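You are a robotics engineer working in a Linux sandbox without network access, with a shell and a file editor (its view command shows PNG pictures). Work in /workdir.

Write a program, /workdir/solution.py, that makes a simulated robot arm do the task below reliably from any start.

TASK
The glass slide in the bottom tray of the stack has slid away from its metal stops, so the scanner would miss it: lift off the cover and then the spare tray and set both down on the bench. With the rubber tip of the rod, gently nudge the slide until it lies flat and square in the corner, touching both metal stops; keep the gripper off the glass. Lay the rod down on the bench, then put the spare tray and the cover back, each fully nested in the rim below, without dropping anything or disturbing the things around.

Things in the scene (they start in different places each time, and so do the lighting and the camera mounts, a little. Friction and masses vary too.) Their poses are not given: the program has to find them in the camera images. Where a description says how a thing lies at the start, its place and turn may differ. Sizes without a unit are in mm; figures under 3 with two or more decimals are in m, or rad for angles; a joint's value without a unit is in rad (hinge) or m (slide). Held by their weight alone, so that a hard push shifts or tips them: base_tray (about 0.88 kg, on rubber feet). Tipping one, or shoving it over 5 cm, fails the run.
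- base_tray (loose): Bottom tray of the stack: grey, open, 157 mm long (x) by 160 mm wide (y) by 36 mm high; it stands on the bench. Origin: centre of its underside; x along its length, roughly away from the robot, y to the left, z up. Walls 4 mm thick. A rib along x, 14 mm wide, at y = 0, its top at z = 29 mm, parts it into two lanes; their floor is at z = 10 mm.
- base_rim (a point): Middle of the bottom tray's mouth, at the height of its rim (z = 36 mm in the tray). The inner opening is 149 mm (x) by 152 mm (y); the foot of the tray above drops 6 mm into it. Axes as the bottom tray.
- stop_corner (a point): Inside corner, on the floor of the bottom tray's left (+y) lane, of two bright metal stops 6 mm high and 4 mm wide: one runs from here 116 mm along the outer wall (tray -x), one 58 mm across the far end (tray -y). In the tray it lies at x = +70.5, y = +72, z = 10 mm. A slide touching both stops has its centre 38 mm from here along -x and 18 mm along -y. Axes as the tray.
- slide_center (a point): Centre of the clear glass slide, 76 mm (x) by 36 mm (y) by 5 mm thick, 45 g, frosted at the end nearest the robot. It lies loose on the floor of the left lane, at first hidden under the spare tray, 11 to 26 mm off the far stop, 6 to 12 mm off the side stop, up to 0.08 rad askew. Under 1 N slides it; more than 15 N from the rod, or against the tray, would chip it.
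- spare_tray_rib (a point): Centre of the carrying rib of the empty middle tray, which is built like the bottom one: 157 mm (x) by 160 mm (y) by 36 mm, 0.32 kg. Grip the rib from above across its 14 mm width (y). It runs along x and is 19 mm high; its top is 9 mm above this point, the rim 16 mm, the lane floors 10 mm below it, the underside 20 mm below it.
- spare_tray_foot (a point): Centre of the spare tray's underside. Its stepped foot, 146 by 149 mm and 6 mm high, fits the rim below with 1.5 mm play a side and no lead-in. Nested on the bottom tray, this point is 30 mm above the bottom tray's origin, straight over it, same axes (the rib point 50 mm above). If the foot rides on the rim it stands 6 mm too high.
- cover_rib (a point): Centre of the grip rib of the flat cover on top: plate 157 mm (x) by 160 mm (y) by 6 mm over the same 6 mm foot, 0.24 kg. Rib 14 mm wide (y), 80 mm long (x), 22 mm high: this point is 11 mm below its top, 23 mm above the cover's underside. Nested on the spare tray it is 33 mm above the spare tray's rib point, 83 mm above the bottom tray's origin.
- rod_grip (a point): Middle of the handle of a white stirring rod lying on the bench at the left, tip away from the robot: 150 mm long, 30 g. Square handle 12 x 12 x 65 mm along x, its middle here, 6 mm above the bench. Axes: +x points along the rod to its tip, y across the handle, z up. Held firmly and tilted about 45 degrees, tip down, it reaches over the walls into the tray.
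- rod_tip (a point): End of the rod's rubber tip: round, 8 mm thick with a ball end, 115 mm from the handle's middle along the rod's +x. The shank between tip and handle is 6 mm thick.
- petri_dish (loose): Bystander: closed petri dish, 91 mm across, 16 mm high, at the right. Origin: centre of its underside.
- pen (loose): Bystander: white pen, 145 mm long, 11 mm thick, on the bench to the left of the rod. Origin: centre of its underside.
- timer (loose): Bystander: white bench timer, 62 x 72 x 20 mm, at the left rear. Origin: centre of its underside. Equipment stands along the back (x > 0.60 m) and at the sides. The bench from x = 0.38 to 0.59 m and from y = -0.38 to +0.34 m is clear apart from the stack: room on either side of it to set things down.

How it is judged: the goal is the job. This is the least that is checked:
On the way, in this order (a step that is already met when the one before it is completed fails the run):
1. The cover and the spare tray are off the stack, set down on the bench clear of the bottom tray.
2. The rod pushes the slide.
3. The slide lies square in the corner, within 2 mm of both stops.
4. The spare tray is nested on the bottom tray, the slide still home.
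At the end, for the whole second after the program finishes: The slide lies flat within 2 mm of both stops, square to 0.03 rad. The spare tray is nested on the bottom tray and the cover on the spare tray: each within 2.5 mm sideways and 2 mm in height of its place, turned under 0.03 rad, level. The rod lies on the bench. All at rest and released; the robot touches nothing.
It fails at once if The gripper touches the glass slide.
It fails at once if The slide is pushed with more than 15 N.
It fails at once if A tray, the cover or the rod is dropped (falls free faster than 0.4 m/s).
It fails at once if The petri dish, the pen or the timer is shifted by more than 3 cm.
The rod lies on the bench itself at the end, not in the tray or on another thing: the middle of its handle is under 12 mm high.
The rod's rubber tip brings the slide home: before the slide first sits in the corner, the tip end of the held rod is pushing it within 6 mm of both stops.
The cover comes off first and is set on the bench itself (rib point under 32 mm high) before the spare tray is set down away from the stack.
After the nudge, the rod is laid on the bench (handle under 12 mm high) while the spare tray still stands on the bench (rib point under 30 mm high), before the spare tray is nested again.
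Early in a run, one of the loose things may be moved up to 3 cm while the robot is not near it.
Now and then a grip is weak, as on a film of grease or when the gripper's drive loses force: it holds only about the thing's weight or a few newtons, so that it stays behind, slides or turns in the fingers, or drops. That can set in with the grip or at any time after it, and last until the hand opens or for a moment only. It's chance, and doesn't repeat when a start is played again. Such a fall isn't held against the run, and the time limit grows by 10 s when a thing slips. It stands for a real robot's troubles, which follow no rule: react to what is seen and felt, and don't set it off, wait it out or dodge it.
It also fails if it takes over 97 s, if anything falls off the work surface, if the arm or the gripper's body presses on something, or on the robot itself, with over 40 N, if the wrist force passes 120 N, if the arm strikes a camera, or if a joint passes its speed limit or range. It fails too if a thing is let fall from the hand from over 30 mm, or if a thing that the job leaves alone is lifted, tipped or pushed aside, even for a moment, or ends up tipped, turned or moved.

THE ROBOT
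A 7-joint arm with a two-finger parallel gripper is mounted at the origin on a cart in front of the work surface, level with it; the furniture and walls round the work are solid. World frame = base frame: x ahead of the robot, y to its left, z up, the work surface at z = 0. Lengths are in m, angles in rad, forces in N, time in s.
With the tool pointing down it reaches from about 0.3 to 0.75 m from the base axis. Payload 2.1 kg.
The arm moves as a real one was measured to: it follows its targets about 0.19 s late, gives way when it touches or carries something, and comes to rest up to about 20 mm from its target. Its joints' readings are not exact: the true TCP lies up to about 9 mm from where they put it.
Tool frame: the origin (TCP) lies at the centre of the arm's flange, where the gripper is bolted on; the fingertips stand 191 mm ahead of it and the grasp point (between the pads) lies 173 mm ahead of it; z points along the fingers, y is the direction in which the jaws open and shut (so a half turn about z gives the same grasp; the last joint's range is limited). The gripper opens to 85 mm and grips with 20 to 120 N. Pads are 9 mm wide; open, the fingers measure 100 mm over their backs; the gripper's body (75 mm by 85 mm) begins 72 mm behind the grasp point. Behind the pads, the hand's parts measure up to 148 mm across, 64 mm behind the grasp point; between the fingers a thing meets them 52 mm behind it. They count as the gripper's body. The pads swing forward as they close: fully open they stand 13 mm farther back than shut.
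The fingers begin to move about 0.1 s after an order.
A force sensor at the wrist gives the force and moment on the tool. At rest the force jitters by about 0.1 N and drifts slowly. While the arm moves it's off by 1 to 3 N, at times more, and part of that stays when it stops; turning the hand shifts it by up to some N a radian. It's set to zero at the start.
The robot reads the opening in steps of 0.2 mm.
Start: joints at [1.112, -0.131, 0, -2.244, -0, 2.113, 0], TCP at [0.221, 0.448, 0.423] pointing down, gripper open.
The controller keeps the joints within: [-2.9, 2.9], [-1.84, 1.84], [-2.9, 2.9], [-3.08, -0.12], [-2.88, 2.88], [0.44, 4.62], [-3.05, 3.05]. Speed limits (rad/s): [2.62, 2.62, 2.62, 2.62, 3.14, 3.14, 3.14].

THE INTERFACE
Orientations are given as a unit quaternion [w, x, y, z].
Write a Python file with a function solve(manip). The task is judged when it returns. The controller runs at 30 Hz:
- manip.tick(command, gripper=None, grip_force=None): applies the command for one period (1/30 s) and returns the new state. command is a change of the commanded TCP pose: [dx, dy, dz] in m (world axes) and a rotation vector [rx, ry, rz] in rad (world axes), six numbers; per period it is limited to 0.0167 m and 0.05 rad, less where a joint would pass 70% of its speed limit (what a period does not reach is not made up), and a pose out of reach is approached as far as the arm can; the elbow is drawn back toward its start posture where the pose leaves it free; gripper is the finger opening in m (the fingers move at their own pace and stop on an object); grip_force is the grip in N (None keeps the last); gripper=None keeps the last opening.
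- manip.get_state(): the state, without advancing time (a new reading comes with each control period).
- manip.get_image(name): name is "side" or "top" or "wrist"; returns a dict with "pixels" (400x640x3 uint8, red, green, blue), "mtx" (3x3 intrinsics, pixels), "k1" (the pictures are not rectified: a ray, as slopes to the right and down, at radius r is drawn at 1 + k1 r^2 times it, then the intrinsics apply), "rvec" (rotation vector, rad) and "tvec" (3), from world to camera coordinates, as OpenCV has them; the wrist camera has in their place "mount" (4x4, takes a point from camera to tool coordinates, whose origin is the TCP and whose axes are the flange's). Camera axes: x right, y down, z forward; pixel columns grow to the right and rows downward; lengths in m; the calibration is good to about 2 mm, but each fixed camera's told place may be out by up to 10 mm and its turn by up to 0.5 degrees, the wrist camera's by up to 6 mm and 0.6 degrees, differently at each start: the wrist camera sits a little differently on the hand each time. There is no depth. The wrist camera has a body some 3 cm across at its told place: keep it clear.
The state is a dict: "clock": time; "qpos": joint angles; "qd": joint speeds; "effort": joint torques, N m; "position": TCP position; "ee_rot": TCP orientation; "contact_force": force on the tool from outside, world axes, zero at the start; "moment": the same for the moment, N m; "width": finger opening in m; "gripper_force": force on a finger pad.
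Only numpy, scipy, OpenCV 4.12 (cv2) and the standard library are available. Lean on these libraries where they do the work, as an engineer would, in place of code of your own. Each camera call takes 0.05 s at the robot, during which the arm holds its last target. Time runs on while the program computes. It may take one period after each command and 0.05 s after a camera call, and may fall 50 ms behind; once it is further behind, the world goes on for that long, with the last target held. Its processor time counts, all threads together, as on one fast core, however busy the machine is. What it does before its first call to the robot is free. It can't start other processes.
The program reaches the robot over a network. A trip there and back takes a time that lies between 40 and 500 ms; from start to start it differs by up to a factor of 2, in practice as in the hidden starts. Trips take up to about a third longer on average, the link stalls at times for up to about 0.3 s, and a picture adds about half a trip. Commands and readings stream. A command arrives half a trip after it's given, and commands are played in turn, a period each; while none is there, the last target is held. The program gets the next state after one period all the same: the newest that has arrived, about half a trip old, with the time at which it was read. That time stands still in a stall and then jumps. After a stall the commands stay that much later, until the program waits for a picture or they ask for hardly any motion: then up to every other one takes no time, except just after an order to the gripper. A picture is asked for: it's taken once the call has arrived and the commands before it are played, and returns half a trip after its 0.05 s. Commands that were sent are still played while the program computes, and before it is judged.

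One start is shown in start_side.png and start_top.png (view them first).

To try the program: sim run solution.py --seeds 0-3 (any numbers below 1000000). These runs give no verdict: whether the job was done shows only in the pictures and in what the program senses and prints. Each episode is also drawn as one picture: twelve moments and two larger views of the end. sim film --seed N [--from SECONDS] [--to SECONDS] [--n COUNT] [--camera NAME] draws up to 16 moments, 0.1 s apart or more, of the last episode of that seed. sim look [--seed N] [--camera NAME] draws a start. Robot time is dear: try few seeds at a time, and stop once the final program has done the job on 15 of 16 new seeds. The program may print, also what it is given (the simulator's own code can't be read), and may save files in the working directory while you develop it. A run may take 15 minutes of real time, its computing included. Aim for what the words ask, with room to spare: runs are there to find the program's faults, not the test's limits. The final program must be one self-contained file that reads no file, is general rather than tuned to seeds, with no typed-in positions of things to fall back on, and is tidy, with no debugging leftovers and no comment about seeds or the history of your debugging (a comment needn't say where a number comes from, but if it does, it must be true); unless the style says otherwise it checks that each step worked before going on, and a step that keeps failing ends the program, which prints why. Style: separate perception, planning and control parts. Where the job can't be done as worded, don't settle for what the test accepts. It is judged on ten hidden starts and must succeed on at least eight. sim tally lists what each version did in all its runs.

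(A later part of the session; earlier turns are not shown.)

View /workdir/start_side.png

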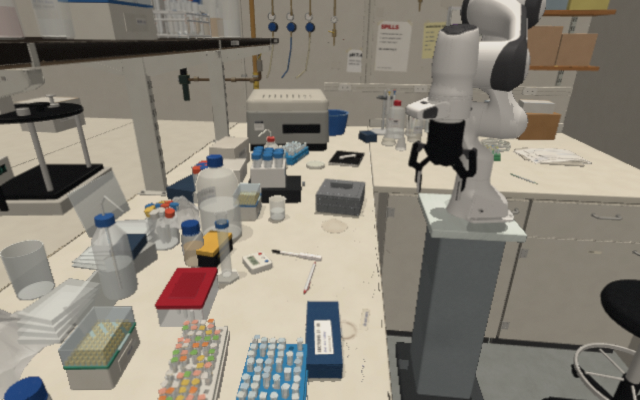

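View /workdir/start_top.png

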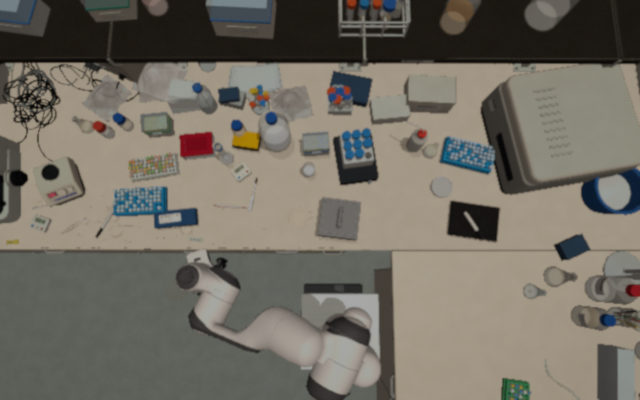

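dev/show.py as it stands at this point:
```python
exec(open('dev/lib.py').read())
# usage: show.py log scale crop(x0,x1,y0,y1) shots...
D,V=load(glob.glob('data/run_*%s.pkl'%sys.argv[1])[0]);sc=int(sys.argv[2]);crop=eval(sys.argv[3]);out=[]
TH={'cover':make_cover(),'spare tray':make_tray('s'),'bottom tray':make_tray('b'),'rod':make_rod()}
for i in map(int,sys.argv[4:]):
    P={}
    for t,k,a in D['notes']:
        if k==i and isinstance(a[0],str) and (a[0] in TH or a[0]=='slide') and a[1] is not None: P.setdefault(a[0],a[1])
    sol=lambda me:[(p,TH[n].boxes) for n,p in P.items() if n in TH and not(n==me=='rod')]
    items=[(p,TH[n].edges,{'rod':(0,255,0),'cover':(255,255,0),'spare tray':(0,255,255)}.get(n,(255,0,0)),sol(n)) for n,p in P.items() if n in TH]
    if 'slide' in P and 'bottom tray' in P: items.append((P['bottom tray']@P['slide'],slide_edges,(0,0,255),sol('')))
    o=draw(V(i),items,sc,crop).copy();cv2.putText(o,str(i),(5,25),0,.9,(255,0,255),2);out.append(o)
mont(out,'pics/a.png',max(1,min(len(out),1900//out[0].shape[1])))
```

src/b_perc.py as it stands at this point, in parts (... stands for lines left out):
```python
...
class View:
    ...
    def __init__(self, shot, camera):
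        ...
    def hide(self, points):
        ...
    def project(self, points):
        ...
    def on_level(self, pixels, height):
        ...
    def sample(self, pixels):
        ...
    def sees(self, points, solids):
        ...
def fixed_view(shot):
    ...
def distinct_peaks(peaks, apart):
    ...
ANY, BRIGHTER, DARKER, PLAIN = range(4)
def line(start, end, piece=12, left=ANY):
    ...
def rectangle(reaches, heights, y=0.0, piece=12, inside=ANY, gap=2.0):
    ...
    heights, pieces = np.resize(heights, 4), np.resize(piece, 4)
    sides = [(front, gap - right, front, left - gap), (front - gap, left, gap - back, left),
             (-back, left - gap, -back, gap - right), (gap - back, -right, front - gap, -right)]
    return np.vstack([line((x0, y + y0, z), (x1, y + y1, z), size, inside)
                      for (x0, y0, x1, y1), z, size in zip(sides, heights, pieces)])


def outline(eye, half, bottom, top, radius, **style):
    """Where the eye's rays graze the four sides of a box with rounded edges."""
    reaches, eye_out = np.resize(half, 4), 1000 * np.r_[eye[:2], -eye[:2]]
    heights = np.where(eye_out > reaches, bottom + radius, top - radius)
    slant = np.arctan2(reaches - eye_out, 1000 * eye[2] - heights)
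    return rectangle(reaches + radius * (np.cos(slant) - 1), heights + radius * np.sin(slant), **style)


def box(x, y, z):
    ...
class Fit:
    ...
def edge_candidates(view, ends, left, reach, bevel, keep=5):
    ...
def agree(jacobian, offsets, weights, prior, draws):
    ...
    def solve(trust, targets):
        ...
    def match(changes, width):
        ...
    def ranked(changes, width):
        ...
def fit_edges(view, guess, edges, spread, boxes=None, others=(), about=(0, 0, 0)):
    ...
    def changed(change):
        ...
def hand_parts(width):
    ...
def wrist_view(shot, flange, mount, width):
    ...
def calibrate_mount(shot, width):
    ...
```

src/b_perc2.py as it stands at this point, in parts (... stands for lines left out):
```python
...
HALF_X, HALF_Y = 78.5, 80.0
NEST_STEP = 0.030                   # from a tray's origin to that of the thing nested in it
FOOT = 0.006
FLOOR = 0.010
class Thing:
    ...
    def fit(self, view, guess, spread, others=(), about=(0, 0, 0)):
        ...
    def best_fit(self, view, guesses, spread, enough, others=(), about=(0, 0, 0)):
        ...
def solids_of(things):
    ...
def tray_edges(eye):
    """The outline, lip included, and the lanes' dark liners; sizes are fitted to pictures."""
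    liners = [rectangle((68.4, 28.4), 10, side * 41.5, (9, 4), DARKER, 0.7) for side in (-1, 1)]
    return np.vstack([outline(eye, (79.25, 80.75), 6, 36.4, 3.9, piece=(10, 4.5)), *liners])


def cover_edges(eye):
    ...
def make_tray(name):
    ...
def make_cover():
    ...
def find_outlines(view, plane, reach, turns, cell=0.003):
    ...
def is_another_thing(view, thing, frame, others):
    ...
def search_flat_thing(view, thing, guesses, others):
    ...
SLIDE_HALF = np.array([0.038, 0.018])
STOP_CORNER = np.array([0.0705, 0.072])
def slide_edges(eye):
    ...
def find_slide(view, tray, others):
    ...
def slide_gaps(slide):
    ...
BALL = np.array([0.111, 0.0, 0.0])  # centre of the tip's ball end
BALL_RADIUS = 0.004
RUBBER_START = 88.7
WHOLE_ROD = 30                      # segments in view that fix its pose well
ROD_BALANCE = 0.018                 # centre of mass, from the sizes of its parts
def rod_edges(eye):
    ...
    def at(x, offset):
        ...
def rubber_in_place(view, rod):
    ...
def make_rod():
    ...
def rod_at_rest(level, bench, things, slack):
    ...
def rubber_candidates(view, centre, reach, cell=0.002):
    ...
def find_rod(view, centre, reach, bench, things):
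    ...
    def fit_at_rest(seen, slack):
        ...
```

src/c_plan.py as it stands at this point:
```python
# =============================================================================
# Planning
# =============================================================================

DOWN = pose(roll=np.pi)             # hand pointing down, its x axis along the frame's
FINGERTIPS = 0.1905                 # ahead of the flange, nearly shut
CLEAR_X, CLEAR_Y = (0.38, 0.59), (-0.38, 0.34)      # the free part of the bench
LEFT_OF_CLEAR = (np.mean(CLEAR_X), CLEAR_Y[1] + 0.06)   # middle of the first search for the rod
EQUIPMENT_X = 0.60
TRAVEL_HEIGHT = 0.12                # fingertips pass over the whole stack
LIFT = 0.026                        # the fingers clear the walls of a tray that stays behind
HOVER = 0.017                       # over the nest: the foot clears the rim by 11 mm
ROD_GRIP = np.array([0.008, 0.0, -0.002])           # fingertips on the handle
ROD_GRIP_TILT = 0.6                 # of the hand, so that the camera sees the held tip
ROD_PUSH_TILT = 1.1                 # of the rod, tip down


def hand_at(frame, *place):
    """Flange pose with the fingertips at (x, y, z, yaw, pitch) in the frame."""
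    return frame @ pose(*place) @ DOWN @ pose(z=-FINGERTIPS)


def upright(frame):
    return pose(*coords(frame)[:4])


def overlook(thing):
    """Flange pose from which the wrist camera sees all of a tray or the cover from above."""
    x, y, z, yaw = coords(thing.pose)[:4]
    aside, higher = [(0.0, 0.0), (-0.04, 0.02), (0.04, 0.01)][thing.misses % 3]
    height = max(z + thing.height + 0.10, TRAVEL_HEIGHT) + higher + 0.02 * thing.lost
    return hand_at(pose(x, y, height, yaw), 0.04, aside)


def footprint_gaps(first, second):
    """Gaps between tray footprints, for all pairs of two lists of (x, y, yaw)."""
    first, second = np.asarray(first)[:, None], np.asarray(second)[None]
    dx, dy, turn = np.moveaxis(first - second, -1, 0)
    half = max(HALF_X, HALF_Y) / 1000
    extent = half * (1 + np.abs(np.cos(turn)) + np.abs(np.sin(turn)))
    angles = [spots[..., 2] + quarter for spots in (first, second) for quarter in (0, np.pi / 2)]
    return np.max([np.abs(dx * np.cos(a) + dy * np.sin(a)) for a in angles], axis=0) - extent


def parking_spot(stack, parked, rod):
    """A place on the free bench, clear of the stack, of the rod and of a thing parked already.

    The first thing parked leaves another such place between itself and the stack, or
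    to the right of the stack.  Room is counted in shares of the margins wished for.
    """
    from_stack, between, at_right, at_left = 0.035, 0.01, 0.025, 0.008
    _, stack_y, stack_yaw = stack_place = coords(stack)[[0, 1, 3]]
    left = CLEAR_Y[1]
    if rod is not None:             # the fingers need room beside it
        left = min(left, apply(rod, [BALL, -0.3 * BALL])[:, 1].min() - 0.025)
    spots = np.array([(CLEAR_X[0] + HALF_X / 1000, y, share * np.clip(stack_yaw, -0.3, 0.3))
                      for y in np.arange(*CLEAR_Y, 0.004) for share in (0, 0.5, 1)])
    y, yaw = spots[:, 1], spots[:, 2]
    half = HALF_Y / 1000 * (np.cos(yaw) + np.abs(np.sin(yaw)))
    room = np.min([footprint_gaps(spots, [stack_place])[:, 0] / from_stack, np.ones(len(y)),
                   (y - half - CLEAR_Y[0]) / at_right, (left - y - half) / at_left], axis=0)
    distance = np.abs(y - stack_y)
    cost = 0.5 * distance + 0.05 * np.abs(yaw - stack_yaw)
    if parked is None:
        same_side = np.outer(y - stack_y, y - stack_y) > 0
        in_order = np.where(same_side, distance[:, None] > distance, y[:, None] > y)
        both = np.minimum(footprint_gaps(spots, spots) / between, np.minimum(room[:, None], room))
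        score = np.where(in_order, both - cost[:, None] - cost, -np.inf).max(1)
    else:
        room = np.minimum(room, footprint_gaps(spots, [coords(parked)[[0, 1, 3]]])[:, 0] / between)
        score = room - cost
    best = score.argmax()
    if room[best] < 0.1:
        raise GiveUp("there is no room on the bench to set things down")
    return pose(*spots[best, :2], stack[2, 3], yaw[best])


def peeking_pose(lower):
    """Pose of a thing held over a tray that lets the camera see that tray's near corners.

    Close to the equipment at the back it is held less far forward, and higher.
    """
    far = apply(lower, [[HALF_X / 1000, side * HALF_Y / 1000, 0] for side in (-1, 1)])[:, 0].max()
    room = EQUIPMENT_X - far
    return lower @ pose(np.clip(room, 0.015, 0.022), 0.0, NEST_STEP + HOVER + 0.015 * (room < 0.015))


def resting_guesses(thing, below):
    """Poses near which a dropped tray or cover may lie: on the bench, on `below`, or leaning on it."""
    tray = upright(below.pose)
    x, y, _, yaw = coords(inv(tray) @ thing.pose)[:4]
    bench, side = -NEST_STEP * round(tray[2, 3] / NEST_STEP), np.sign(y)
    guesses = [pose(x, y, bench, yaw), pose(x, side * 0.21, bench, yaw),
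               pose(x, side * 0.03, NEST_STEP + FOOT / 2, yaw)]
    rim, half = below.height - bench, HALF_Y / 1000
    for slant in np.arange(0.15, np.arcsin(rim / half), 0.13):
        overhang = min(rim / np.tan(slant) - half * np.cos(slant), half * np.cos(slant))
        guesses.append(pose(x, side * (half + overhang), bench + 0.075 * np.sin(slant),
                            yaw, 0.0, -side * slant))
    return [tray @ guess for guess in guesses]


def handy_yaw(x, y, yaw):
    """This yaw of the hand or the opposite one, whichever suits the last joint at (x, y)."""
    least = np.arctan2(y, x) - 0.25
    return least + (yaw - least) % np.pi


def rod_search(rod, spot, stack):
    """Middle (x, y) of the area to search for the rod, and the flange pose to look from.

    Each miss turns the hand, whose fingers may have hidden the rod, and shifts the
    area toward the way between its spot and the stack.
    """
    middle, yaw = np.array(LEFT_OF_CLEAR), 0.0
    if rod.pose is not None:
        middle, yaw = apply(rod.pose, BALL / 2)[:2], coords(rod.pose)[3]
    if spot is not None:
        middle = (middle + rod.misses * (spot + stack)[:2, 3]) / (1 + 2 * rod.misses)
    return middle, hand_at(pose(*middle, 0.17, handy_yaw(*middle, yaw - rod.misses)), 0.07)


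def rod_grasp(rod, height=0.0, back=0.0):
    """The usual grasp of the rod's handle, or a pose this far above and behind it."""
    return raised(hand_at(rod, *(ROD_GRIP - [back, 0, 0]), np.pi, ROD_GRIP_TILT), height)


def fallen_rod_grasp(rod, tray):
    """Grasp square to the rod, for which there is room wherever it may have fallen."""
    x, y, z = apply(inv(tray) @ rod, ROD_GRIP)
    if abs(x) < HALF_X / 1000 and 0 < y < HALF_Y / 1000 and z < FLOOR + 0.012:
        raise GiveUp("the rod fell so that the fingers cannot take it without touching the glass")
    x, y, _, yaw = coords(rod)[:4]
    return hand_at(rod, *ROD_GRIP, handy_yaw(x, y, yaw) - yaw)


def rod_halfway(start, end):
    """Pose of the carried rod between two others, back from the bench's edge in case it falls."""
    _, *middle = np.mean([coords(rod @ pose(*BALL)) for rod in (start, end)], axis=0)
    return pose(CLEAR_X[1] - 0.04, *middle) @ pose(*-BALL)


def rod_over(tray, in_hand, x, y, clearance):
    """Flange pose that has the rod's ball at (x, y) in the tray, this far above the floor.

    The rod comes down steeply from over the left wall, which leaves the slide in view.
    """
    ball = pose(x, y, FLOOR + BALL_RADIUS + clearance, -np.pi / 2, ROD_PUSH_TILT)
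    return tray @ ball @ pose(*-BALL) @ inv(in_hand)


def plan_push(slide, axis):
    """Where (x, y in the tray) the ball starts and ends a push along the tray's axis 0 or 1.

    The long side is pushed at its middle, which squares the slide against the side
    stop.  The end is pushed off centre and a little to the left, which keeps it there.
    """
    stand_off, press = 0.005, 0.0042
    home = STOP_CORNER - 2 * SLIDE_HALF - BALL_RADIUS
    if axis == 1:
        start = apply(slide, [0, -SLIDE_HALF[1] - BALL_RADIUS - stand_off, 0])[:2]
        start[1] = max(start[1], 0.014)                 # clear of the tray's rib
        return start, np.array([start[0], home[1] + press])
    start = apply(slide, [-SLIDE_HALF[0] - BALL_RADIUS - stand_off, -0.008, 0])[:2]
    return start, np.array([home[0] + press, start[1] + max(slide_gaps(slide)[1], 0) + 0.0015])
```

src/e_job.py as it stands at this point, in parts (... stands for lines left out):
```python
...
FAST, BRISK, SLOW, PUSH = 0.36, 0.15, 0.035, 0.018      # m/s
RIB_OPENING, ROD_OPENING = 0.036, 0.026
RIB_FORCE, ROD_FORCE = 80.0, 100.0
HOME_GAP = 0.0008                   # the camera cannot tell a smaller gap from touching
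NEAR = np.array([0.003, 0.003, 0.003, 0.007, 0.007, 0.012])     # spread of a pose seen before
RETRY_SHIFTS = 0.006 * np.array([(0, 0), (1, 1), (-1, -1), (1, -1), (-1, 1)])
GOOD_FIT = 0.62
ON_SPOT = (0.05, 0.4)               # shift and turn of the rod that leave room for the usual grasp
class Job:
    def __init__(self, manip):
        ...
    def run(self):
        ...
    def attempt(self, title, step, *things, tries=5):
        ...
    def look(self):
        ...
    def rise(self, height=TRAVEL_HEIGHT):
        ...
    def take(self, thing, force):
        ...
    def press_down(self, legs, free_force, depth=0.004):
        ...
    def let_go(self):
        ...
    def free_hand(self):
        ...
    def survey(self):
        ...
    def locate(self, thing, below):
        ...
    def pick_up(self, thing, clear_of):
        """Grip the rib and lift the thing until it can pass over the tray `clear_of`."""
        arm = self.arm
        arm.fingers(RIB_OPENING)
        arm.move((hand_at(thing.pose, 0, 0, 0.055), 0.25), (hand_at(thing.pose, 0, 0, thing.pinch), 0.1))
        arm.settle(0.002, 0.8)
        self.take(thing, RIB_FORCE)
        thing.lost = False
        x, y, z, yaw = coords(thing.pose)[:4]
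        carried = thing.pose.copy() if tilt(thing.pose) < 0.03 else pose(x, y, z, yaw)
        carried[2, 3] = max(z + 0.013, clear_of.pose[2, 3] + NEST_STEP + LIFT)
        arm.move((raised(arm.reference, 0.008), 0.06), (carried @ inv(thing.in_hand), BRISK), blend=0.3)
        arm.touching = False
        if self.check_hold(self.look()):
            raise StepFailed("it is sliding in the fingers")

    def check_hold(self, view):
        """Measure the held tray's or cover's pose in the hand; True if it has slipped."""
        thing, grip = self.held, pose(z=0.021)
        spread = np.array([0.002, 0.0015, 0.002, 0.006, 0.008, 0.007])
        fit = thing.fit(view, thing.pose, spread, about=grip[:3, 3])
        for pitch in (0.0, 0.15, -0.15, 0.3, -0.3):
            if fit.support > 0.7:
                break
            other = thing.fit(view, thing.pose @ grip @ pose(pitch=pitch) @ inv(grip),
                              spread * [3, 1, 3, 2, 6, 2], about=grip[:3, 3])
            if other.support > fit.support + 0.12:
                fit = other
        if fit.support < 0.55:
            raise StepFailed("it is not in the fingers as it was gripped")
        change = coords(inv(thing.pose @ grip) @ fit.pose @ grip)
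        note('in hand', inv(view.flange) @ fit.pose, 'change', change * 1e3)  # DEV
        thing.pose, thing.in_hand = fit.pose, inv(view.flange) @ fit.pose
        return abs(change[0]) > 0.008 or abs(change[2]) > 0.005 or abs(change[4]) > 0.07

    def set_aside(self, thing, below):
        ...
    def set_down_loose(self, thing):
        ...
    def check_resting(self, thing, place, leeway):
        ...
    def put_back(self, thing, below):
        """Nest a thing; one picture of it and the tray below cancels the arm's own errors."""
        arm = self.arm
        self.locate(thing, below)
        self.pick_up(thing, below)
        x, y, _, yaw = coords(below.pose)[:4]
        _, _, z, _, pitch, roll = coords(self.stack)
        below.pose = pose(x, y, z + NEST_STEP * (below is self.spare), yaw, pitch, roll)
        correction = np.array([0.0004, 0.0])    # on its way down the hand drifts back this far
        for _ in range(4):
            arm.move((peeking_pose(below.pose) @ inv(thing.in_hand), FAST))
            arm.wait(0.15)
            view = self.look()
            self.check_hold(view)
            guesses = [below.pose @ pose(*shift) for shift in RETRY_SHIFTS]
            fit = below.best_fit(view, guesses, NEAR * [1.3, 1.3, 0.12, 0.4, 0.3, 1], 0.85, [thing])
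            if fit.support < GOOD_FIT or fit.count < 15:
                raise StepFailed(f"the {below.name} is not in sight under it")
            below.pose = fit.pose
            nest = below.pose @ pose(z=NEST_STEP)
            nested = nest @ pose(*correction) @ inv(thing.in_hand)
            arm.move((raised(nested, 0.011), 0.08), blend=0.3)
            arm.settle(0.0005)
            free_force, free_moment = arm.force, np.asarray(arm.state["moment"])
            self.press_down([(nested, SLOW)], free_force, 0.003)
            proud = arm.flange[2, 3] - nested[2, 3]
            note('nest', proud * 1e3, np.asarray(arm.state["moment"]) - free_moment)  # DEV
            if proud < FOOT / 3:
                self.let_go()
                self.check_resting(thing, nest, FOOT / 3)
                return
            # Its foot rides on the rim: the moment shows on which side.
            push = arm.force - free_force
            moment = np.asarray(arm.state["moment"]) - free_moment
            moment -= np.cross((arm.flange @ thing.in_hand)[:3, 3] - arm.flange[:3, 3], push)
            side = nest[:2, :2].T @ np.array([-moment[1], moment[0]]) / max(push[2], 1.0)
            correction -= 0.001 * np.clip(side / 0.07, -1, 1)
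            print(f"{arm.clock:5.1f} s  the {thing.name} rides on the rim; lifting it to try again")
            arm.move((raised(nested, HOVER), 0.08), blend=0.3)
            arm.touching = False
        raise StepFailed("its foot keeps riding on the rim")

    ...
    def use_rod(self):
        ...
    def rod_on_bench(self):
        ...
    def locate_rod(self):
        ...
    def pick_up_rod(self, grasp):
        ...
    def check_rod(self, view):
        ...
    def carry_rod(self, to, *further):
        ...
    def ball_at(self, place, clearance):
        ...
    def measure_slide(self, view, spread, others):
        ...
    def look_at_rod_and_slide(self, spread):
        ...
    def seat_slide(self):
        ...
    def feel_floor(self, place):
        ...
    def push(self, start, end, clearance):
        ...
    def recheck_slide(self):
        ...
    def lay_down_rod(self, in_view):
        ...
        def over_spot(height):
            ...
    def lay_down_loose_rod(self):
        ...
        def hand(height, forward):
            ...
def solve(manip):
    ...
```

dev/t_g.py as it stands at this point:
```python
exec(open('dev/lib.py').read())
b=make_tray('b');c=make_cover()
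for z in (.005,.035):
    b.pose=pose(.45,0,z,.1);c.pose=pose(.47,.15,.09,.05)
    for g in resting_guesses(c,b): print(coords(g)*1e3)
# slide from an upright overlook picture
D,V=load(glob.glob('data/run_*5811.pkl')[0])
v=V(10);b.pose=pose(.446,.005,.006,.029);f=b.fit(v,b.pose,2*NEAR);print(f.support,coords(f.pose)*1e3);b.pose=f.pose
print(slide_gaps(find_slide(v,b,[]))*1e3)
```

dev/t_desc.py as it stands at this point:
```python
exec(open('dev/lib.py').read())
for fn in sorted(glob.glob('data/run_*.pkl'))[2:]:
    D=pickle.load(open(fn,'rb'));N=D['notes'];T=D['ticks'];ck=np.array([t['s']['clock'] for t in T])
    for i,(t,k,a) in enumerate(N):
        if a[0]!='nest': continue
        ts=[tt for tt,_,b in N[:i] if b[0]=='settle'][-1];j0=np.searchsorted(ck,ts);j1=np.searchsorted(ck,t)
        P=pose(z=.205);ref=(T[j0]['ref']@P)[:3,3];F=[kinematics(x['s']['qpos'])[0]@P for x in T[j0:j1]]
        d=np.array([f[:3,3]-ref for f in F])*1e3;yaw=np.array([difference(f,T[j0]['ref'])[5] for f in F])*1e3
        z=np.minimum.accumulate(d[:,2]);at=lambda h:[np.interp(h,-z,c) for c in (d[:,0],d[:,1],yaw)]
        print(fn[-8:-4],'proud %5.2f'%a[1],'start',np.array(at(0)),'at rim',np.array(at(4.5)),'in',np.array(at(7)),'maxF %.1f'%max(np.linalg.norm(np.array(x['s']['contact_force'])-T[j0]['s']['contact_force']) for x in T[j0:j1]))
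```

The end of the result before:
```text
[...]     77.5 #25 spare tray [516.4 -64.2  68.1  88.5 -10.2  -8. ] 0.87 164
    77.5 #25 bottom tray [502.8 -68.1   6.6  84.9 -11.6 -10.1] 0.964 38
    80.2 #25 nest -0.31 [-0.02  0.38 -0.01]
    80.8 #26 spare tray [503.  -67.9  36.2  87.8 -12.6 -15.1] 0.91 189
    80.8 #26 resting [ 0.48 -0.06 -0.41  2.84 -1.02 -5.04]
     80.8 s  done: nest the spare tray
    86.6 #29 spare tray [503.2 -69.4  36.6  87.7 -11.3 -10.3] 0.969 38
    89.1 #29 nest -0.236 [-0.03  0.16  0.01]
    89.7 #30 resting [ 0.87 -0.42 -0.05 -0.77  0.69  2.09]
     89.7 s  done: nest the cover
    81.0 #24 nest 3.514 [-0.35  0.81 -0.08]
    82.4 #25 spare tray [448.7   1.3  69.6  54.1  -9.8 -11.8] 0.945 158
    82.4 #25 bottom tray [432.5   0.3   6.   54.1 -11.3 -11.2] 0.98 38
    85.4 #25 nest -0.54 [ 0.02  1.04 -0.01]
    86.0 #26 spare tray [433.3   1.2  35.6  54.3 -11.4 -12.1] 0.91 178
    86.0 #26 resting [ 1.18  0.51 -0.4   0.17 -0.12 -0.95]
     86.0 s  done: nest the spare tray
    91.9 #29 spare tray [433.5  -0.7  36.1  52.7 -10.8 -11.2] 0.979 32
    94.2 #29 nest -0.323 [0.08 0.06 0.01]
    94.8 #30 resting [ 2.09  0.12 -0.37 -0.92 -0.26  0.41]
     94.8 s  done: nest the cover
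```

```bash
cd /workdir && sed -n '/done: nudge/,$p' out/26.txt | cut -c1-150; sed -n '/slipped out/,$p' out/12.txt | sed -n '/done: nudge/,$p' | cut -c1-150; python3 dev/t_desc.py | tail -9
```

```text
     44.1 s  done: nudge the slide home and lay the rod down
    48.0 #16 spare tray [ 461.1 -273.2    6.4   88.6   -7.2  -17.9] 0.953 260
    49.4 #16 settle [-1.3   0.22 -0.18  2.27  4.92 -6.68] [-1.3   0.22 -0.18  2.27  4.92 -6.68] 0.0 trim [ 0.62 -0.38  0.48 -2.36 -1.49  5.39]
    50.0 #16 grip 9.513 81.318 [-0.35 -0.39  0.07 -0.24  1.71 -5.79]
    51.0 #17 spare tray [ 465.  -273.6   66.    97.8  -12.5  -20.5] 0.926 164
    51.0 #17 in hand [   0.7   -0.   205.     2.8   -1.7 3140.1] change [ 1.14  0.4  -0.53  2.99 -0.11 -1.34]
    52.5 #18 spare tray [512.3 -62.9  69.9  91.  -11.8 -12.7] 0.885 171
    52.5 #18 in hand [  -4.5    0.   205.     2.2   -2.2 3139.6] change [-5.24 -0.03 -0.01  0.52  0.46 -0.57]
    52.5 #18 bottom tray [502.7 -65.7   6.6  91.1 -11.5 -10.1] 0.952 32
    54.1 #18 settle [ 0.66  1.35  1.02  0.98  3.08 -0.86] [-0.24  0.22 -0.32 -0.05  0.38 -1.5 ] 0.742 trim [ 0.09 -0.53 -0.76 -0.55  3.2  -0.24]
    55.1 #18 press [-1.46  0.25 -6.02  0.98  5.8  -0.66] [-0.94  0.35  4.2 ]
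    55.1 #18 nest 3.003 [ 0.08  0.04 -0.02]
     55.1 s  the spare tray rides on the rim; lifting it to try again
    56.7 #19 spare tray [514.  -64.6  70.7  90.8 -10.7 -11. ] 0.833 177
    56.7 #19 in hand [  -8.6    0.   204.9    3.5   -3.  3138.8] change [-4.05 -0.01  0.06 -1.21  0.83 -0.71]
    56.7 #19 bottom tray [502.7 -66.    6.6  89.7 -12.2 -10. ] 0.974 32
    57.9 #19 settle [ 1.35 -0.53  1.92 -0.61  0.53  0.73] [-0.12  0.05  0.38  0.1   0.75  0.43] 0.408 trim [ 0.3  -0.34 -0.72 -0.59  4.25  0.2 ]
    58.9 #19 press [-1.3   0.02 -6.17  0.67  5.65 -0.22] [-1.25  0.42  4.1 ]
    58.9 #19 nest 3.151 [0.06 0.14 0.01]
     58.9 s  the spare tray rides on the rim; lifting it to try again
    60.2 #20 spare tray [511.8 -65.   70.8  91.  -11.9 -10.4] 0.745 185
    60.2 #20 in hand [ -15.     0.   204.9    3.5   -3.  3138.7] change [-6.38  0.   -0.01 -0.01 -0.05 -0.16]
    60.2 #20 bottom tray [502.7 -66.    6.6  89.6 -12.2 -10. ] 0.979 18
    61.5 #20 settle [ 1.27 -0.57  1.95 -0.59  0.04  0.81] [-0.44  0.12  0.15  0.01  0.17  0.26] 0.517 trim [ 0.2  -0.39 -0.71 -0.48  4.8   0.22]
    62.5 #20 press [-1.3   0.13 -6.68  0.5   5.15 -0.08] [-1.83 -0.06  4.02]
    62.5 #20 nest 3.659 [-0.01  0.17 -0.02]
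     62.5 s  the spare tray rides on the rim; lifting it to try again
    63.9 #21 spare tray [514.1 -65.2  70.9  90.2 -10.4 -10. ] 0.703 191
    63.9 #21 in hand [ -18.9   -0.   204.8    4.    -3.9 3139.2] change [-3.88  0.01  0.04 -0.56  0.94  0.51]
    63.9 #21 bottom tray [502.7 -66.2   6.6  89.1 -12.2 -10. ] 0.992 18
    65.1 #21 settle [ 1.3  -0.93  1.74 -0.86  0.15  0.78] [-0.39  0.03  0.31  0.33  2.1   0.27] 0.367 trim [ 0.27 -0.54 -0.83 -0.54  4.6   0.12]
    66.1 #21 press [-1.02  0.15 -6.36  0.66  4.89 -0.23] [-1.92  0.57  4.99]
    66.1 #21 nest 3.339 [ 0.12  0.33 -0.01]
     66.1 s  the spare tray rides on the rim; lifting it to try again
     66.6 s  trouble while trying to nest the spare tray: its foot keeps riding on the rim
    67.5 #21 lost at [501.6 -66.   39.5  89.1 -15.6 -10.7]
    69.0 #22 spare tray [507.  -70.1  39.   86.4 -51.5 -13.3] 0.743 260
    69.0 #22 spare tray [531.4 -76.7  16.5  87.1 -55.   86.3] 0.598 254
    69.0 #22 spare tray [522.4 -68.8  39.8  87.9 -55.7 -13.5] 0.944 254
    70.7 #22 settle [ 0.61 -0.93  2.18  0.14  0.03 -0.23] [ 0.15 -0.67  1.87  0.33  0.84 -0.1 ] 0.2 trim [ 0.58 -0.7  -1.24 -0.51  2.57 -0.16]
    71.2 #22 grip 9.664 80.323 [-0.26 -3.44  0.07 -4.78 -2.38 -0.25]
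     71.4 s  trouble while trying to nest the spare tray: the grip is weak
    71.9 #22 lost at [524.7 -69.1  51.1  89.3 -54.3 -13.4]
    73.7 #23 spare tray [521.8 -71.2  39.1  81.3 -54.5 -16.3] 0.929 260
    75.2 #23 settle [0.44 0.91 1.21 4.74 1.7  0.57] [0.44 0.91 1.21 4.74 1.7  0.57] 0.0 trim [ 0.53 -0.36 -0.57 -2.35  0.98  0.07]
    75.8 #23 grip 9.664 80.554 [ 0.13 -4.34 -0.38 -4.41 -2.62 -1.14]
    76.7 #24 spare tray [525.2 -67.7  64.5  78.7  -2.4  -0.2] 0.914 164
    76.7 #24 in hand [   0.4    0.1  204.1    0.6    4.8 3139.2] change [ 0.54  4.29  0.8   0.34 -2.59  2.28]
    77.5 #25 spare tray [516.4 -64.2  68.1  88.5 -10.2  -8. ] 0.87 164
    77.5 #25 in hand [   0.5    0.   204.     2.3    2.3 3140.2] change [ 0.14  0.01  0.13 -1.76  2.51  0.97]
    77.5 #25 bottom tray [502.8 -68.1   6.6  84.9 -11.6 -10.1] 0.964 38
    79.2 #25 settle [1.68 0.38 1.24 1.11 1.2  0.23] [ 0.13  0.14 -0.44  0.06 -0.65  0.04] 0.842 trim [ 0.33  0.05 -1.26  0.27  3.59  0.37]
    80.2 #25 press [-0.61 -0.07 -2.69  0.11  1.95 -0.1 ] [-1.   -0.22  3.81]
    80.2 #25 nest -0.31 [-0.02  0.38 -0.01]
    80.8 #26 spare tray [503.  -67.9  36.2  87.8 -12.6 -15.1] 0.91 189
    80.8 #26 resting [ 0.48 -0.06 -0.41  2.84 -1.02 -5.04]
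     80.8 s  done: nest the spare tray
    82.3 #27 cover [464.6 124.1   5.9  88.2 -19.4  -4.6] 0.919 62
    83.5 #27 settle [ 0.4   0.54  1.01 -1.36  0.71 -1.29] [ 0.4   0.54  1.01 -1.36  0.71 -1.29] 0.0 trim [ 0.3  -0.19 -0.87  0.72  2.6   0.11]
    84.0 #27 grip 9.664 80.542 [ 0.05 -0.09 -0.26  0.56 -1.36 -0.3 ]
    85.2 #28 cover [463.6 123.9  93.5  84.7 -15.8  -4.5] 0.915 41
    85.2 #28 in hand [   -1.7     0.3   208.2     3.9    -2.6 -3141. ] change [-1.63 -0.22 -0.45 -3.6   3.96  0.12]
    86.6 #29 cover [517.6 -67.2  97.4  89.2  -7.3  -7.8] 0.898 41
    86.6 #29 in hand [   -1.5     0.3   208.2     3.7    -3.2 -3141.2] change [ 0.2  -0.01  0.03  0.21  0.67 -0.12]
    86.6 #29 spare tray [503.2 -69.4  36.6  87.7 -11.3 -10.3] 0.969 38
    88.0 #29 settle [ 1.68 -0.57  2.41 -0.04  0.86  2.12] [ 0.21 -0.24  0.35  0.04 -0.35 -0.28] 0.625 trim [ 0.38 -0.47  0.31 -0.52  1.93  0.32]
    89.1 #29 press [-0.13  0.55 -2.77  0.48  2.09  0.29] [-0.25  0.14  1.55]
    89.1 #29 nest -0.236 [-0.03  0.16  0.01]
    89.7 #30 cover [503.8 -69.5  66.6  86.9 -10.6  -8.2] 0.826 41
    89.7 #30 resting [ 0.87 -0.42 -0.05 -0.77  0.69  2.09]
     89.7 s  done: nest the cover
    LOG /workdir/data/run_224342_7223.pkl
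seed 26 drawn, picture: /workdir/pics/film_30_26.png
1 run
     65.0 s  done: nudge the slide home and lay the rod down
    68.8 #21 spare tray [ 462.7 -202.8    5.8   50.7   -5.7  -16. ] 0.96 260
    70.2 #21 settle [-1.33  0.36  0.11  3.87  5.66 -0.77] [-1.33  0.36  0.11  3.87  5.66 -0.77] 0.0 trim [ 0.59 -0.41  0.01 -1.34 -2.63  0.32]
    70.9 #21 grip 9.664 80.875 [-0.48 -0.57  0.79 -2.37  2.03 -1.52]
     71.4 s  trouble while trying to nest the spare tray: the grip is weak
     71.6 s  while putting it down: it slipped out of the fingers
    71.6 #21 lost at [ 465.9 -202.5   26.3   53.2  -11.9  -15.8]
    73.5 #22 spare tray [ 462.7 -207.2    5.7   45.7   -6.2  -17. ] 0.951 260
    75.0 #22 settle [-0.55 -0.07  1.43  2.12  5.1  -0.4 ] [-0.55 -0.07  1.43  2.12  5.1  -0.4 ] 0.0 trim [ 0.24 -0.14 -1.16 -1.63 -2.3   0.13]
    75.5 #22 grip 9.513 80.936 [-0.38  0.56  0.28  0.98  1.75 -0.11]
    76.8 #23 spare tray [ 464.  -207.7   61.5   49.5   -6.5  -16. ] 0.96 159
    76.8 #23 in hand [    0.4    -0.    204.3    -2.7    -0.1 -3140.8] change [ 0.72 -0.54 -0.11  2.82 -1.6  -0.3 ]
    78.1 #24 spare tray [445.6   2.3  67.2  47.   -9.9 -13.6] 0.942 158
    78.1 #24 in hand [    0.4     0.1   204.4    -2.2    -0.6 -3141.3] change [ 0.04 -0.09 -0.08 -0.48  0.46 -0.52]
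    78.1 #24 bottom tray [432.5  -0.2   6.1  53.3 -11.2 -11.2] 0.972 35
    80.0 #24 settle [ 0.83  0.48  3.33  0.25  2.19 -0.97] [-0.34  0.17 -0.08  0.59 -0.55 -1.54] 1.083 trim [ 0.7   0.01  0.94 -0.03  0.25 -0.42]
    81.0 #24 press [-0.49 -0.14 -6.53  3.09  2.45  0.08] [-2.6   0.01  7.82]
    81.0 #24 nest 3.514 [-0.35  0.81 -0.08]
     81.0 s  the spare tray rides on the rim; lifting it to try again
    82.4 #25 spare tray [448.7   1.3  69.6  54.1  -9.8 -11.8] 0.945 158
    82.4 #25 in hand [   0.4    0.1  204.4   -2.6   -1.9 3141.6] change [ 0.03  0.    0.04  0.32  1.34 -0.26]
    82.4 #25 bottom tray [432.5   0.3   6.   54.1 -11.3 -11.2] 0.98 38
    83.8 #25 settle [ 1.57 -0.08  1.66 -0.83  0.11 -0.19] [-0.37 -0.32  0.01 -0.24  0.36 -1.07] 0.525 trim [ 0.58 -0.05  1.18 -0.33  1.39 -1.15]
    84.8 #25 press [-0.32  0.05 -2.61  0.54  1.52 -0.2 ] [ 0.05 -0.31  0.56]
    85.4 #25 press [-0.3   0.05 -6.46  0.57  1.6   0.02] [-3.41 -0.22  9.91]
    85.4 #25 nest -0.54 [ 0.02  1.04 -0.01]
    86.0 #26 spare tray [433.3   1.2  35.6  54.3 -11.4 -12.1] 0.91 178
    86.0 #26 resting [ 1.18  0.51 -0.4   0.17 -0.12 -0.95]
     86.0 s  done: nest the spare tray
    87.6 #27 cover [460.6 196.7   5.7  51.6 -15.9  -2.7] 0.922 60
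    88.8 #27 settle [ 0.77  0.87 -0.49 -1.    2.21 -0.62] [ 0.77  0.87 -0.49 -1.    2.21 -0.62] 0.0 trim [ 0.12 -0.07  0.76  0.77  1.61 -0.83]
    89.3 #27 grip 9.513 81.003 [-0.4  -0.68 -2.01  0.12  0.48  1.17]
    90.5 #28 cover [460.7 197.3  95.8  49.  -18.   -2.5] 0.947 39
    90.5 #28 in hand [   -1.6     0.4   209.7     0.8    -1.5 -3141.2] change [-1.09  0.26 -0.24 -1.96  1.01  0.24]
    91.9 #29 cover [446.6   1.8  99.3  55.3  -9.9  -9.9] 0.908 39
    91.9 #29 in hand [   -1.4     0.4   209.7     1.2    -1.8 -3141.2] change [ 0.15  0.    0.07 -0.42  0.28 -0.02]
    91.9 #29 spare tray [433.5  -0.7  36.1  52.7 -10.8 -11.2] 0.979 32
    93.2 #29 settle [0.37 0.03 1.95 1.01 0.71 1.67] [ 0.1  -0.11  0.16  0.01  0.16  1.33] 0.483 trim [ 0.65 -0.09 -0.46  0.51  3.16 -0.26]
    94.2 #29 press [-0.83 -0.13 -2.68 -0.73  2.47  0.03] [-0.37  0.19  1.84]
    94.2 #29 nest -0.323 [0.08 0.06 0.01]
    94.8 #30 cover [435.3  -0.1  65.8  51.8 -11.1 -10.8] 0.864 39
    94.8 #30 resting [ 2.09  0.12 -0.37 -0.92 -0.26  0.41]
     94.8 s  done: nest the cover
    LOG /workdir/data/run_224348_3845.pkl
seed 12 drawn, picture: /workdir/pics/film_31_12.png
1 run
7223 proud  3.00 start [-0.32 -0.56  0.84] at rim [-0.5  -0.43  0.82] in [-0.17 -0.4   0.68] maxF 5.4
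7223 proud  3.15 start [ 0.13 -0.05 -0.43] at rim [-0.28 -0.09 -0.35] in [-0.29 -0.06 -0.31] maxF 8.0
7223 proud  3.66 start [ 0.44 -0.13 -0.26] at rim [-0.71 -0.07 -0.19] in [-0.57 -0.11 -0.37] maxF 6.6
7223 proud  3.34 start [ 0.42 -0.03 -0.27] at rim [-0.37 -0.12 -0.03] in [-0.38 -0.12 -0.02] maxF 6.5
7223 proud -0.31 start [-0.28  0.18 -0.41] at rim [-0.05  0.18 -0.25] in [ 0.06  0.13 -0.25] maxF 7.7
7223 proud -0.24 start [-0.22  0.24  0.28] at rim [-0.13 -0.47 -0.07] in [-0.42 -0.54 -0.12] maxF 26.8
3845 proud  3.51 start [ 0.17 -0.19  1.33] at rim [-0.29  0.08  0.23] in [-0.01  0.    0.55] maxF 8.6
3845 proud -0.54 start [0.38 0.33 1.07] at rim [-0.67 -0.38 -0.29] in [-0.75 -0.44 -0.41] maxF 25.4
3845 proud -0.32 start [-0.1   0.11 -1.33] at rim [ 0.41  0.01 -0.34] in [ 0.22  0.02 -0.22] maxF 26.7
```

```bash
cd /workdir && python3 dev/show.py 224342_7223 3 100,560,60,220 17 18 19; cp pics/a.png pics/b.png; python3 dev/show.py 224348_3845 3 100,560,60,220 24 25 29
```

View /workdir/pics/b.png

View /workdir/pics/a.png

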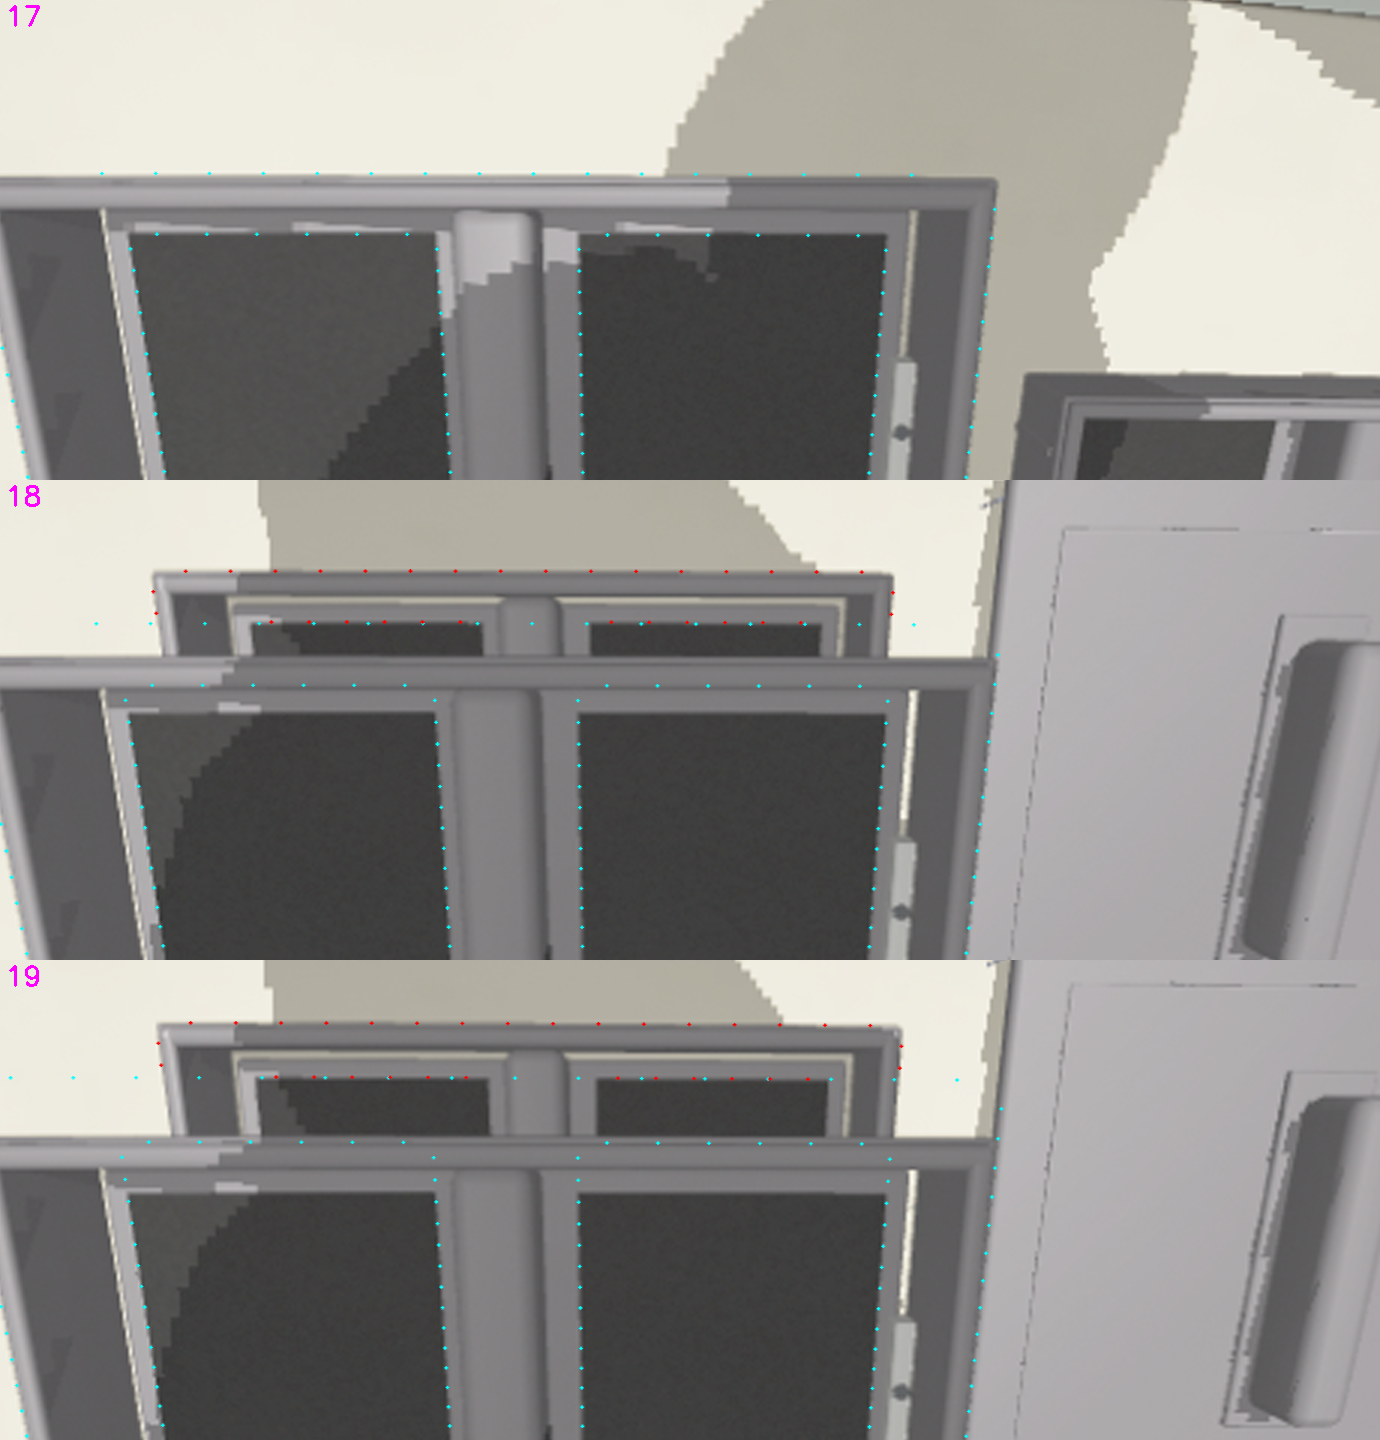

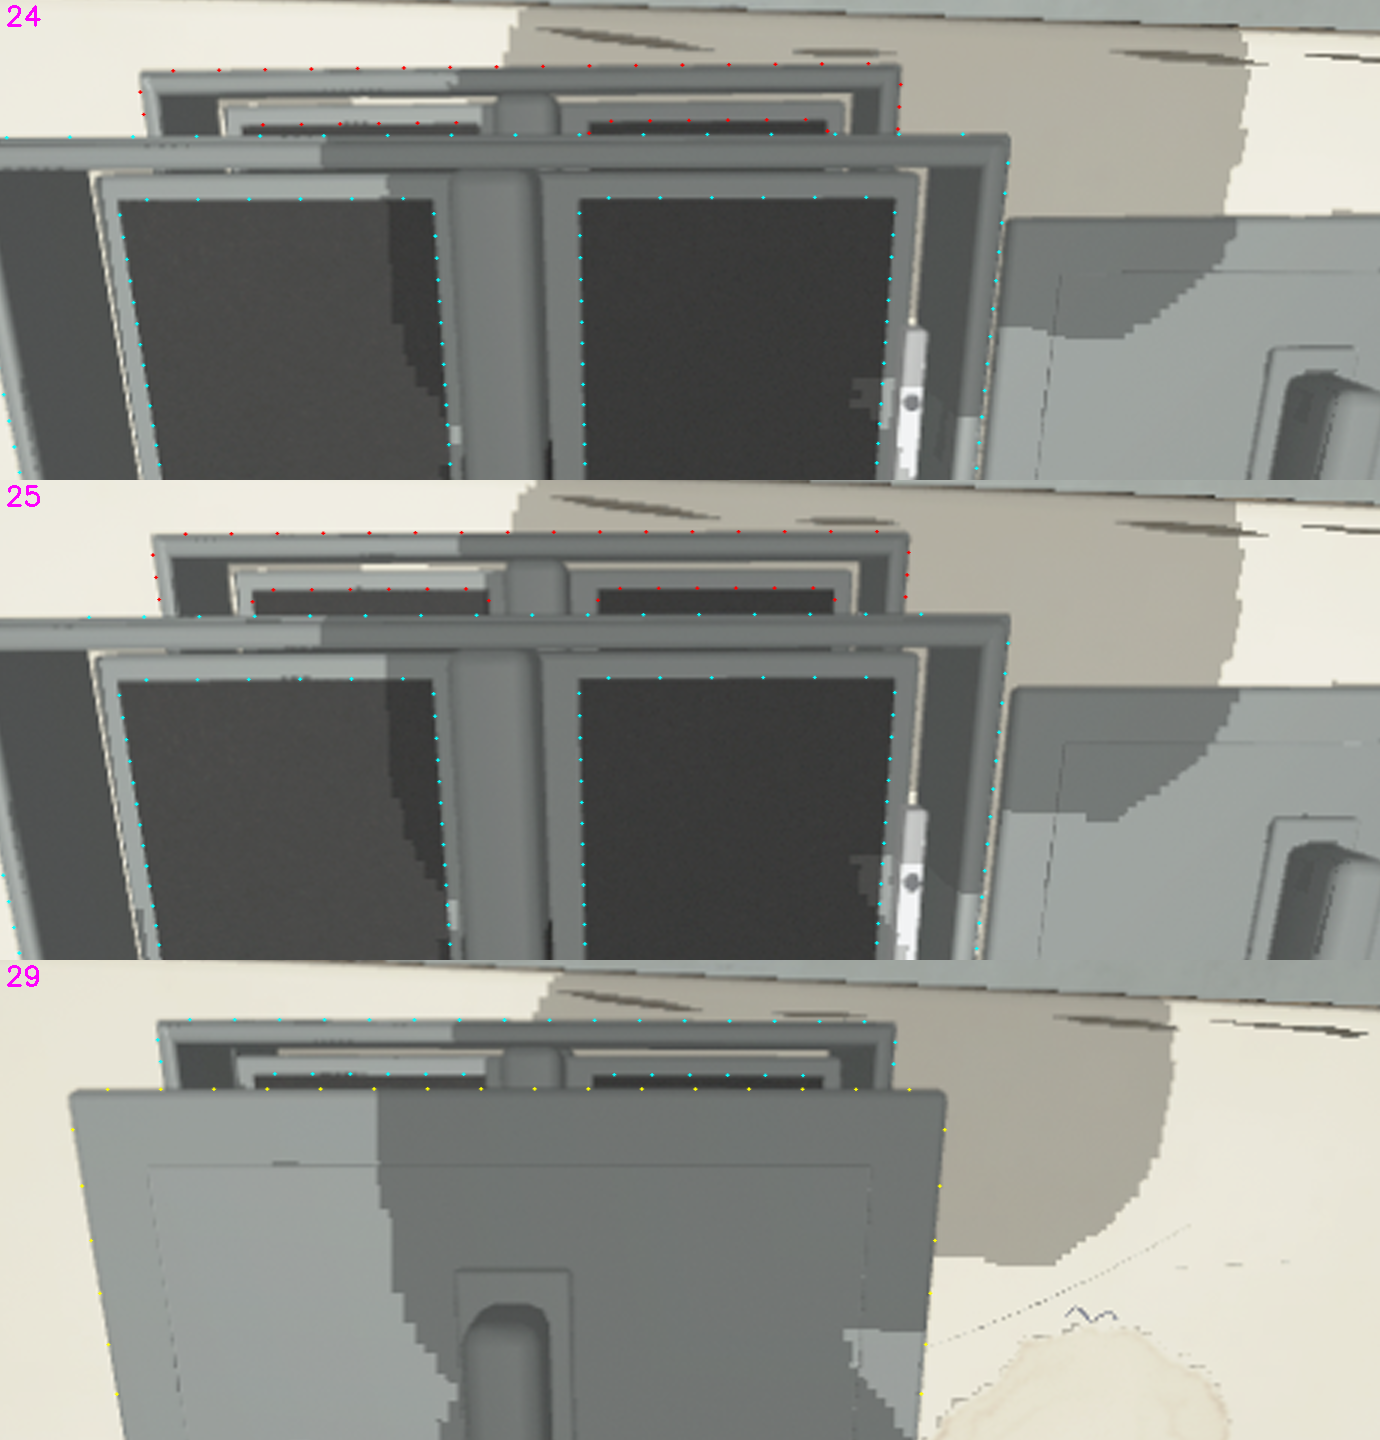

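```bash
cd /workdir && cat > dev/ed.py <<'E'
def edit(p,pairs):
    s=open(p).read()
    for a,b in pairs:
        if isinstance(a,tuple): a=s[s.index(a[0]):s.index(a[1])]
        assert a in s,a
        s=s.replace(a,b)
    open(p,'w').write(s)
E
python3 - <<'E'
exec(open('dev/ed.py').read())
edit('src/b_perc.py',[(('def outline','def box'),'''def outline(eye, half, bottom, top, radius, lip=0.0, **style):
    """Where the eye's rays graze the four sides of a box with rounded edges and a lip on top."""
    eye_out, sides = 1000 * np.r_[eye[:2], -eye[:2]], np.arange(4)
    reaches = np.resize(half, 4) + np.array([[0.0], [lip]])
    heights = np.array([bottom + radius, top - radius])
    slants = np.arctan2(reaches - eye_out, 1000 * eye[2] - heights[:, None])
    outer = slants.argmax(0)
    slant = slants[outer, sides]
    return rectangle(reaches[outer, sides] + radius * (np.cos(slant) - 1),
                     heights[outer] + radius * np.sin(slant), **style)


''')])
edit('src/b_perc2.py',[("outline(eye, (79.25, 80.75), 6, 36.4, 3.9, piece=(10, 4.5))","outline(eye, (HALF_X, HALF_Y), 6, 36.4, 3.9, 0.75, piece=(10, 4.5))")])
edit('src/c_plan.py',[(('def peeking_pose','def resting_guesses'),'''def peeking_pose(lower):
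    """Pose of a thing held over a tray that lets the camera see that tray's near corners.

    Close to the equipment at the back it is held less far forward, and higher.
    """
    far = apply(lower, [[HALF_X / 1000, side * HALF_Y / 1000, 0] for side in (-1, 1)])[:, 0].max()
    forward, higher = (0.022, 0.0) if far < EQUIPMENT_X - 0.02 else (0.019, 0.005)
    return lower @ pose(forward, 0.0, NEST_STEP + HOVER + higher)


''')])
edit('src/e_job.py',[(('    def check_hold','        if fit.support < 0.55'),'''    def check_hold(self, view, measured):
        """Measure the held tray's or cover's pose in the hand; True if it has slipped.

        A pose far from the one expected, or `measured` before, has to fit clearly better.
        """
        thing, grip = self.held, pose(z=0.021)
        spread = np.array([0.002, 0.0015, 0.002, 0.006, 0.008, 0.007])
        fit = thing.fit(view, thing.pose, spread / 5 if measured else spread, about=grip[:3, 3])
        for pitch in (0.0, 0.15, -0.15, 0.3, -0.3):
            if fit.support > 0.75:
                break
            other = thing.fit(view, thing.pose @ grip @ pose(pitch=pitch) @ inv(grip),
                              spread * [3, 1, 3, 2, 6, 2], about=grip[:3, 3])
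            if other.support > fit.support + 0.12:
                fit = other
'''),("self.check_hold(self.look())","self.check_hold(self.look(), measured=False)"),("self.check_hold(view)","self.check_hold(view, measured=True)")])
E
cat > dev/t_hold.py <<'E'
exec(open('dev/lib.py').read())
# replay lift and hover measurements with the current code
class J: pass
rng=np.random.default_rng(0);R=[]
for fn in sorted(glob.glob('data/run_*.pkl'))[2:]:
    D,V=load(fn);N=D['notes'];last=None
    for i,(t,k,a) in enumerate(N):
        if a[0]=='grip': last=None
        if a[0]!='in hand' or len(a)>4: continue
        name=[b[0] for _,_,b in N[:i] if isinstance(b[0],str) and b[0] in('cover','spare tray')][-1]
        j=J();j.held=th=make_cover() if name=='cover' else make_tray(name);v=V(k);S=[]
        _f=th.fit
        def f(*x,**kw): r=_f(*x,**kw);S.append(r.support);return r
        th.fit=f
        try:
            if last is None:
                P=v.flange@a[1];o=[]
                for r in range(4):
                    th.pose=P@pose(*rng.normal(0,1,3)*[.0015,.002,.0007],*rng.normal(0,.003,3));S.clear();Job.check_hold(j,v,False);o.append(coords(inv(P)@th.pose)[:3]*1e3)
                o=np.array(o);R.append((name,'lift',S[0],o[:,0].mean()))
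                if np.abs(o).max()>.6 or S[0]<.76: print(fn[-15:-4],k,name,'lift',o.T[0],np.round(S,2))
            else:
                th.pose=P=v.flange@last;Job.check_hold(j,v,True);o=coords(inv(P)@th.pose)[:3]*1e3;R.append((name,'hover',S[0],o[0]))
                if np.abs(o).max()>.5 or S[0]<.78: print(fn[-15:-4],k,name,'hover',o,np.round(S,2))
            last=th.in_hand
        except StepFailed as e: print(fn[-15:-4],k,e)
for n in('cover','spare tray'):
    for w in('lift','hover'):
        r=np.array([x[2:] for x in R if x[:2]==(n,w)]);print(n,w,len(r),np.percentile(r[:,0],[0,10,50]),r[:,1].mean().round(2),r[:,1].std().round(2))
E
python3 dev/t_hold.py
```

```text
_221094_533 3 cover lift [ 0.01 -2.03 -2.05 -2.03] [0.84]
_221094_533 20 cover lift [-1.38 -1.35 -1.36 -1.35] [0.89]
221124_8537 3 cover lift [  0.72   0.75   0.72 -14.48] [0.71 0.83]
221124_8537 26 cover lift [-1.27 -1.29 -1.31 -1.31] [0.98]
222524_5811 3 cover lift [ 0.    0.02 -0.01  0.  ] [0.79]
222557_7716 3 cover lift [-0.01 -0.01 -0.03 -0.  ] [0.75]
223479_3845 3 cover lift [-0.12 -0.1  -1.84 -0.07] [0.8]
223479_3845 22 cover hover [-0.78 -0.03 -0.01] [0.79]
223530_9504 25 cover hover [ 0.19 -0.09 -0.09] [0.76]
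cover lift 56 [0.71 0.79 0.88] -0.14 0.51
cover hover 24 [0.76 0.89 0.92] 0.13 0.22
spare tray lift 56 [0.87 0.89 0.93] -0.13 0.16
spare tray hover 30 [0.9  0.94 0.96] 0.05 0.07
```

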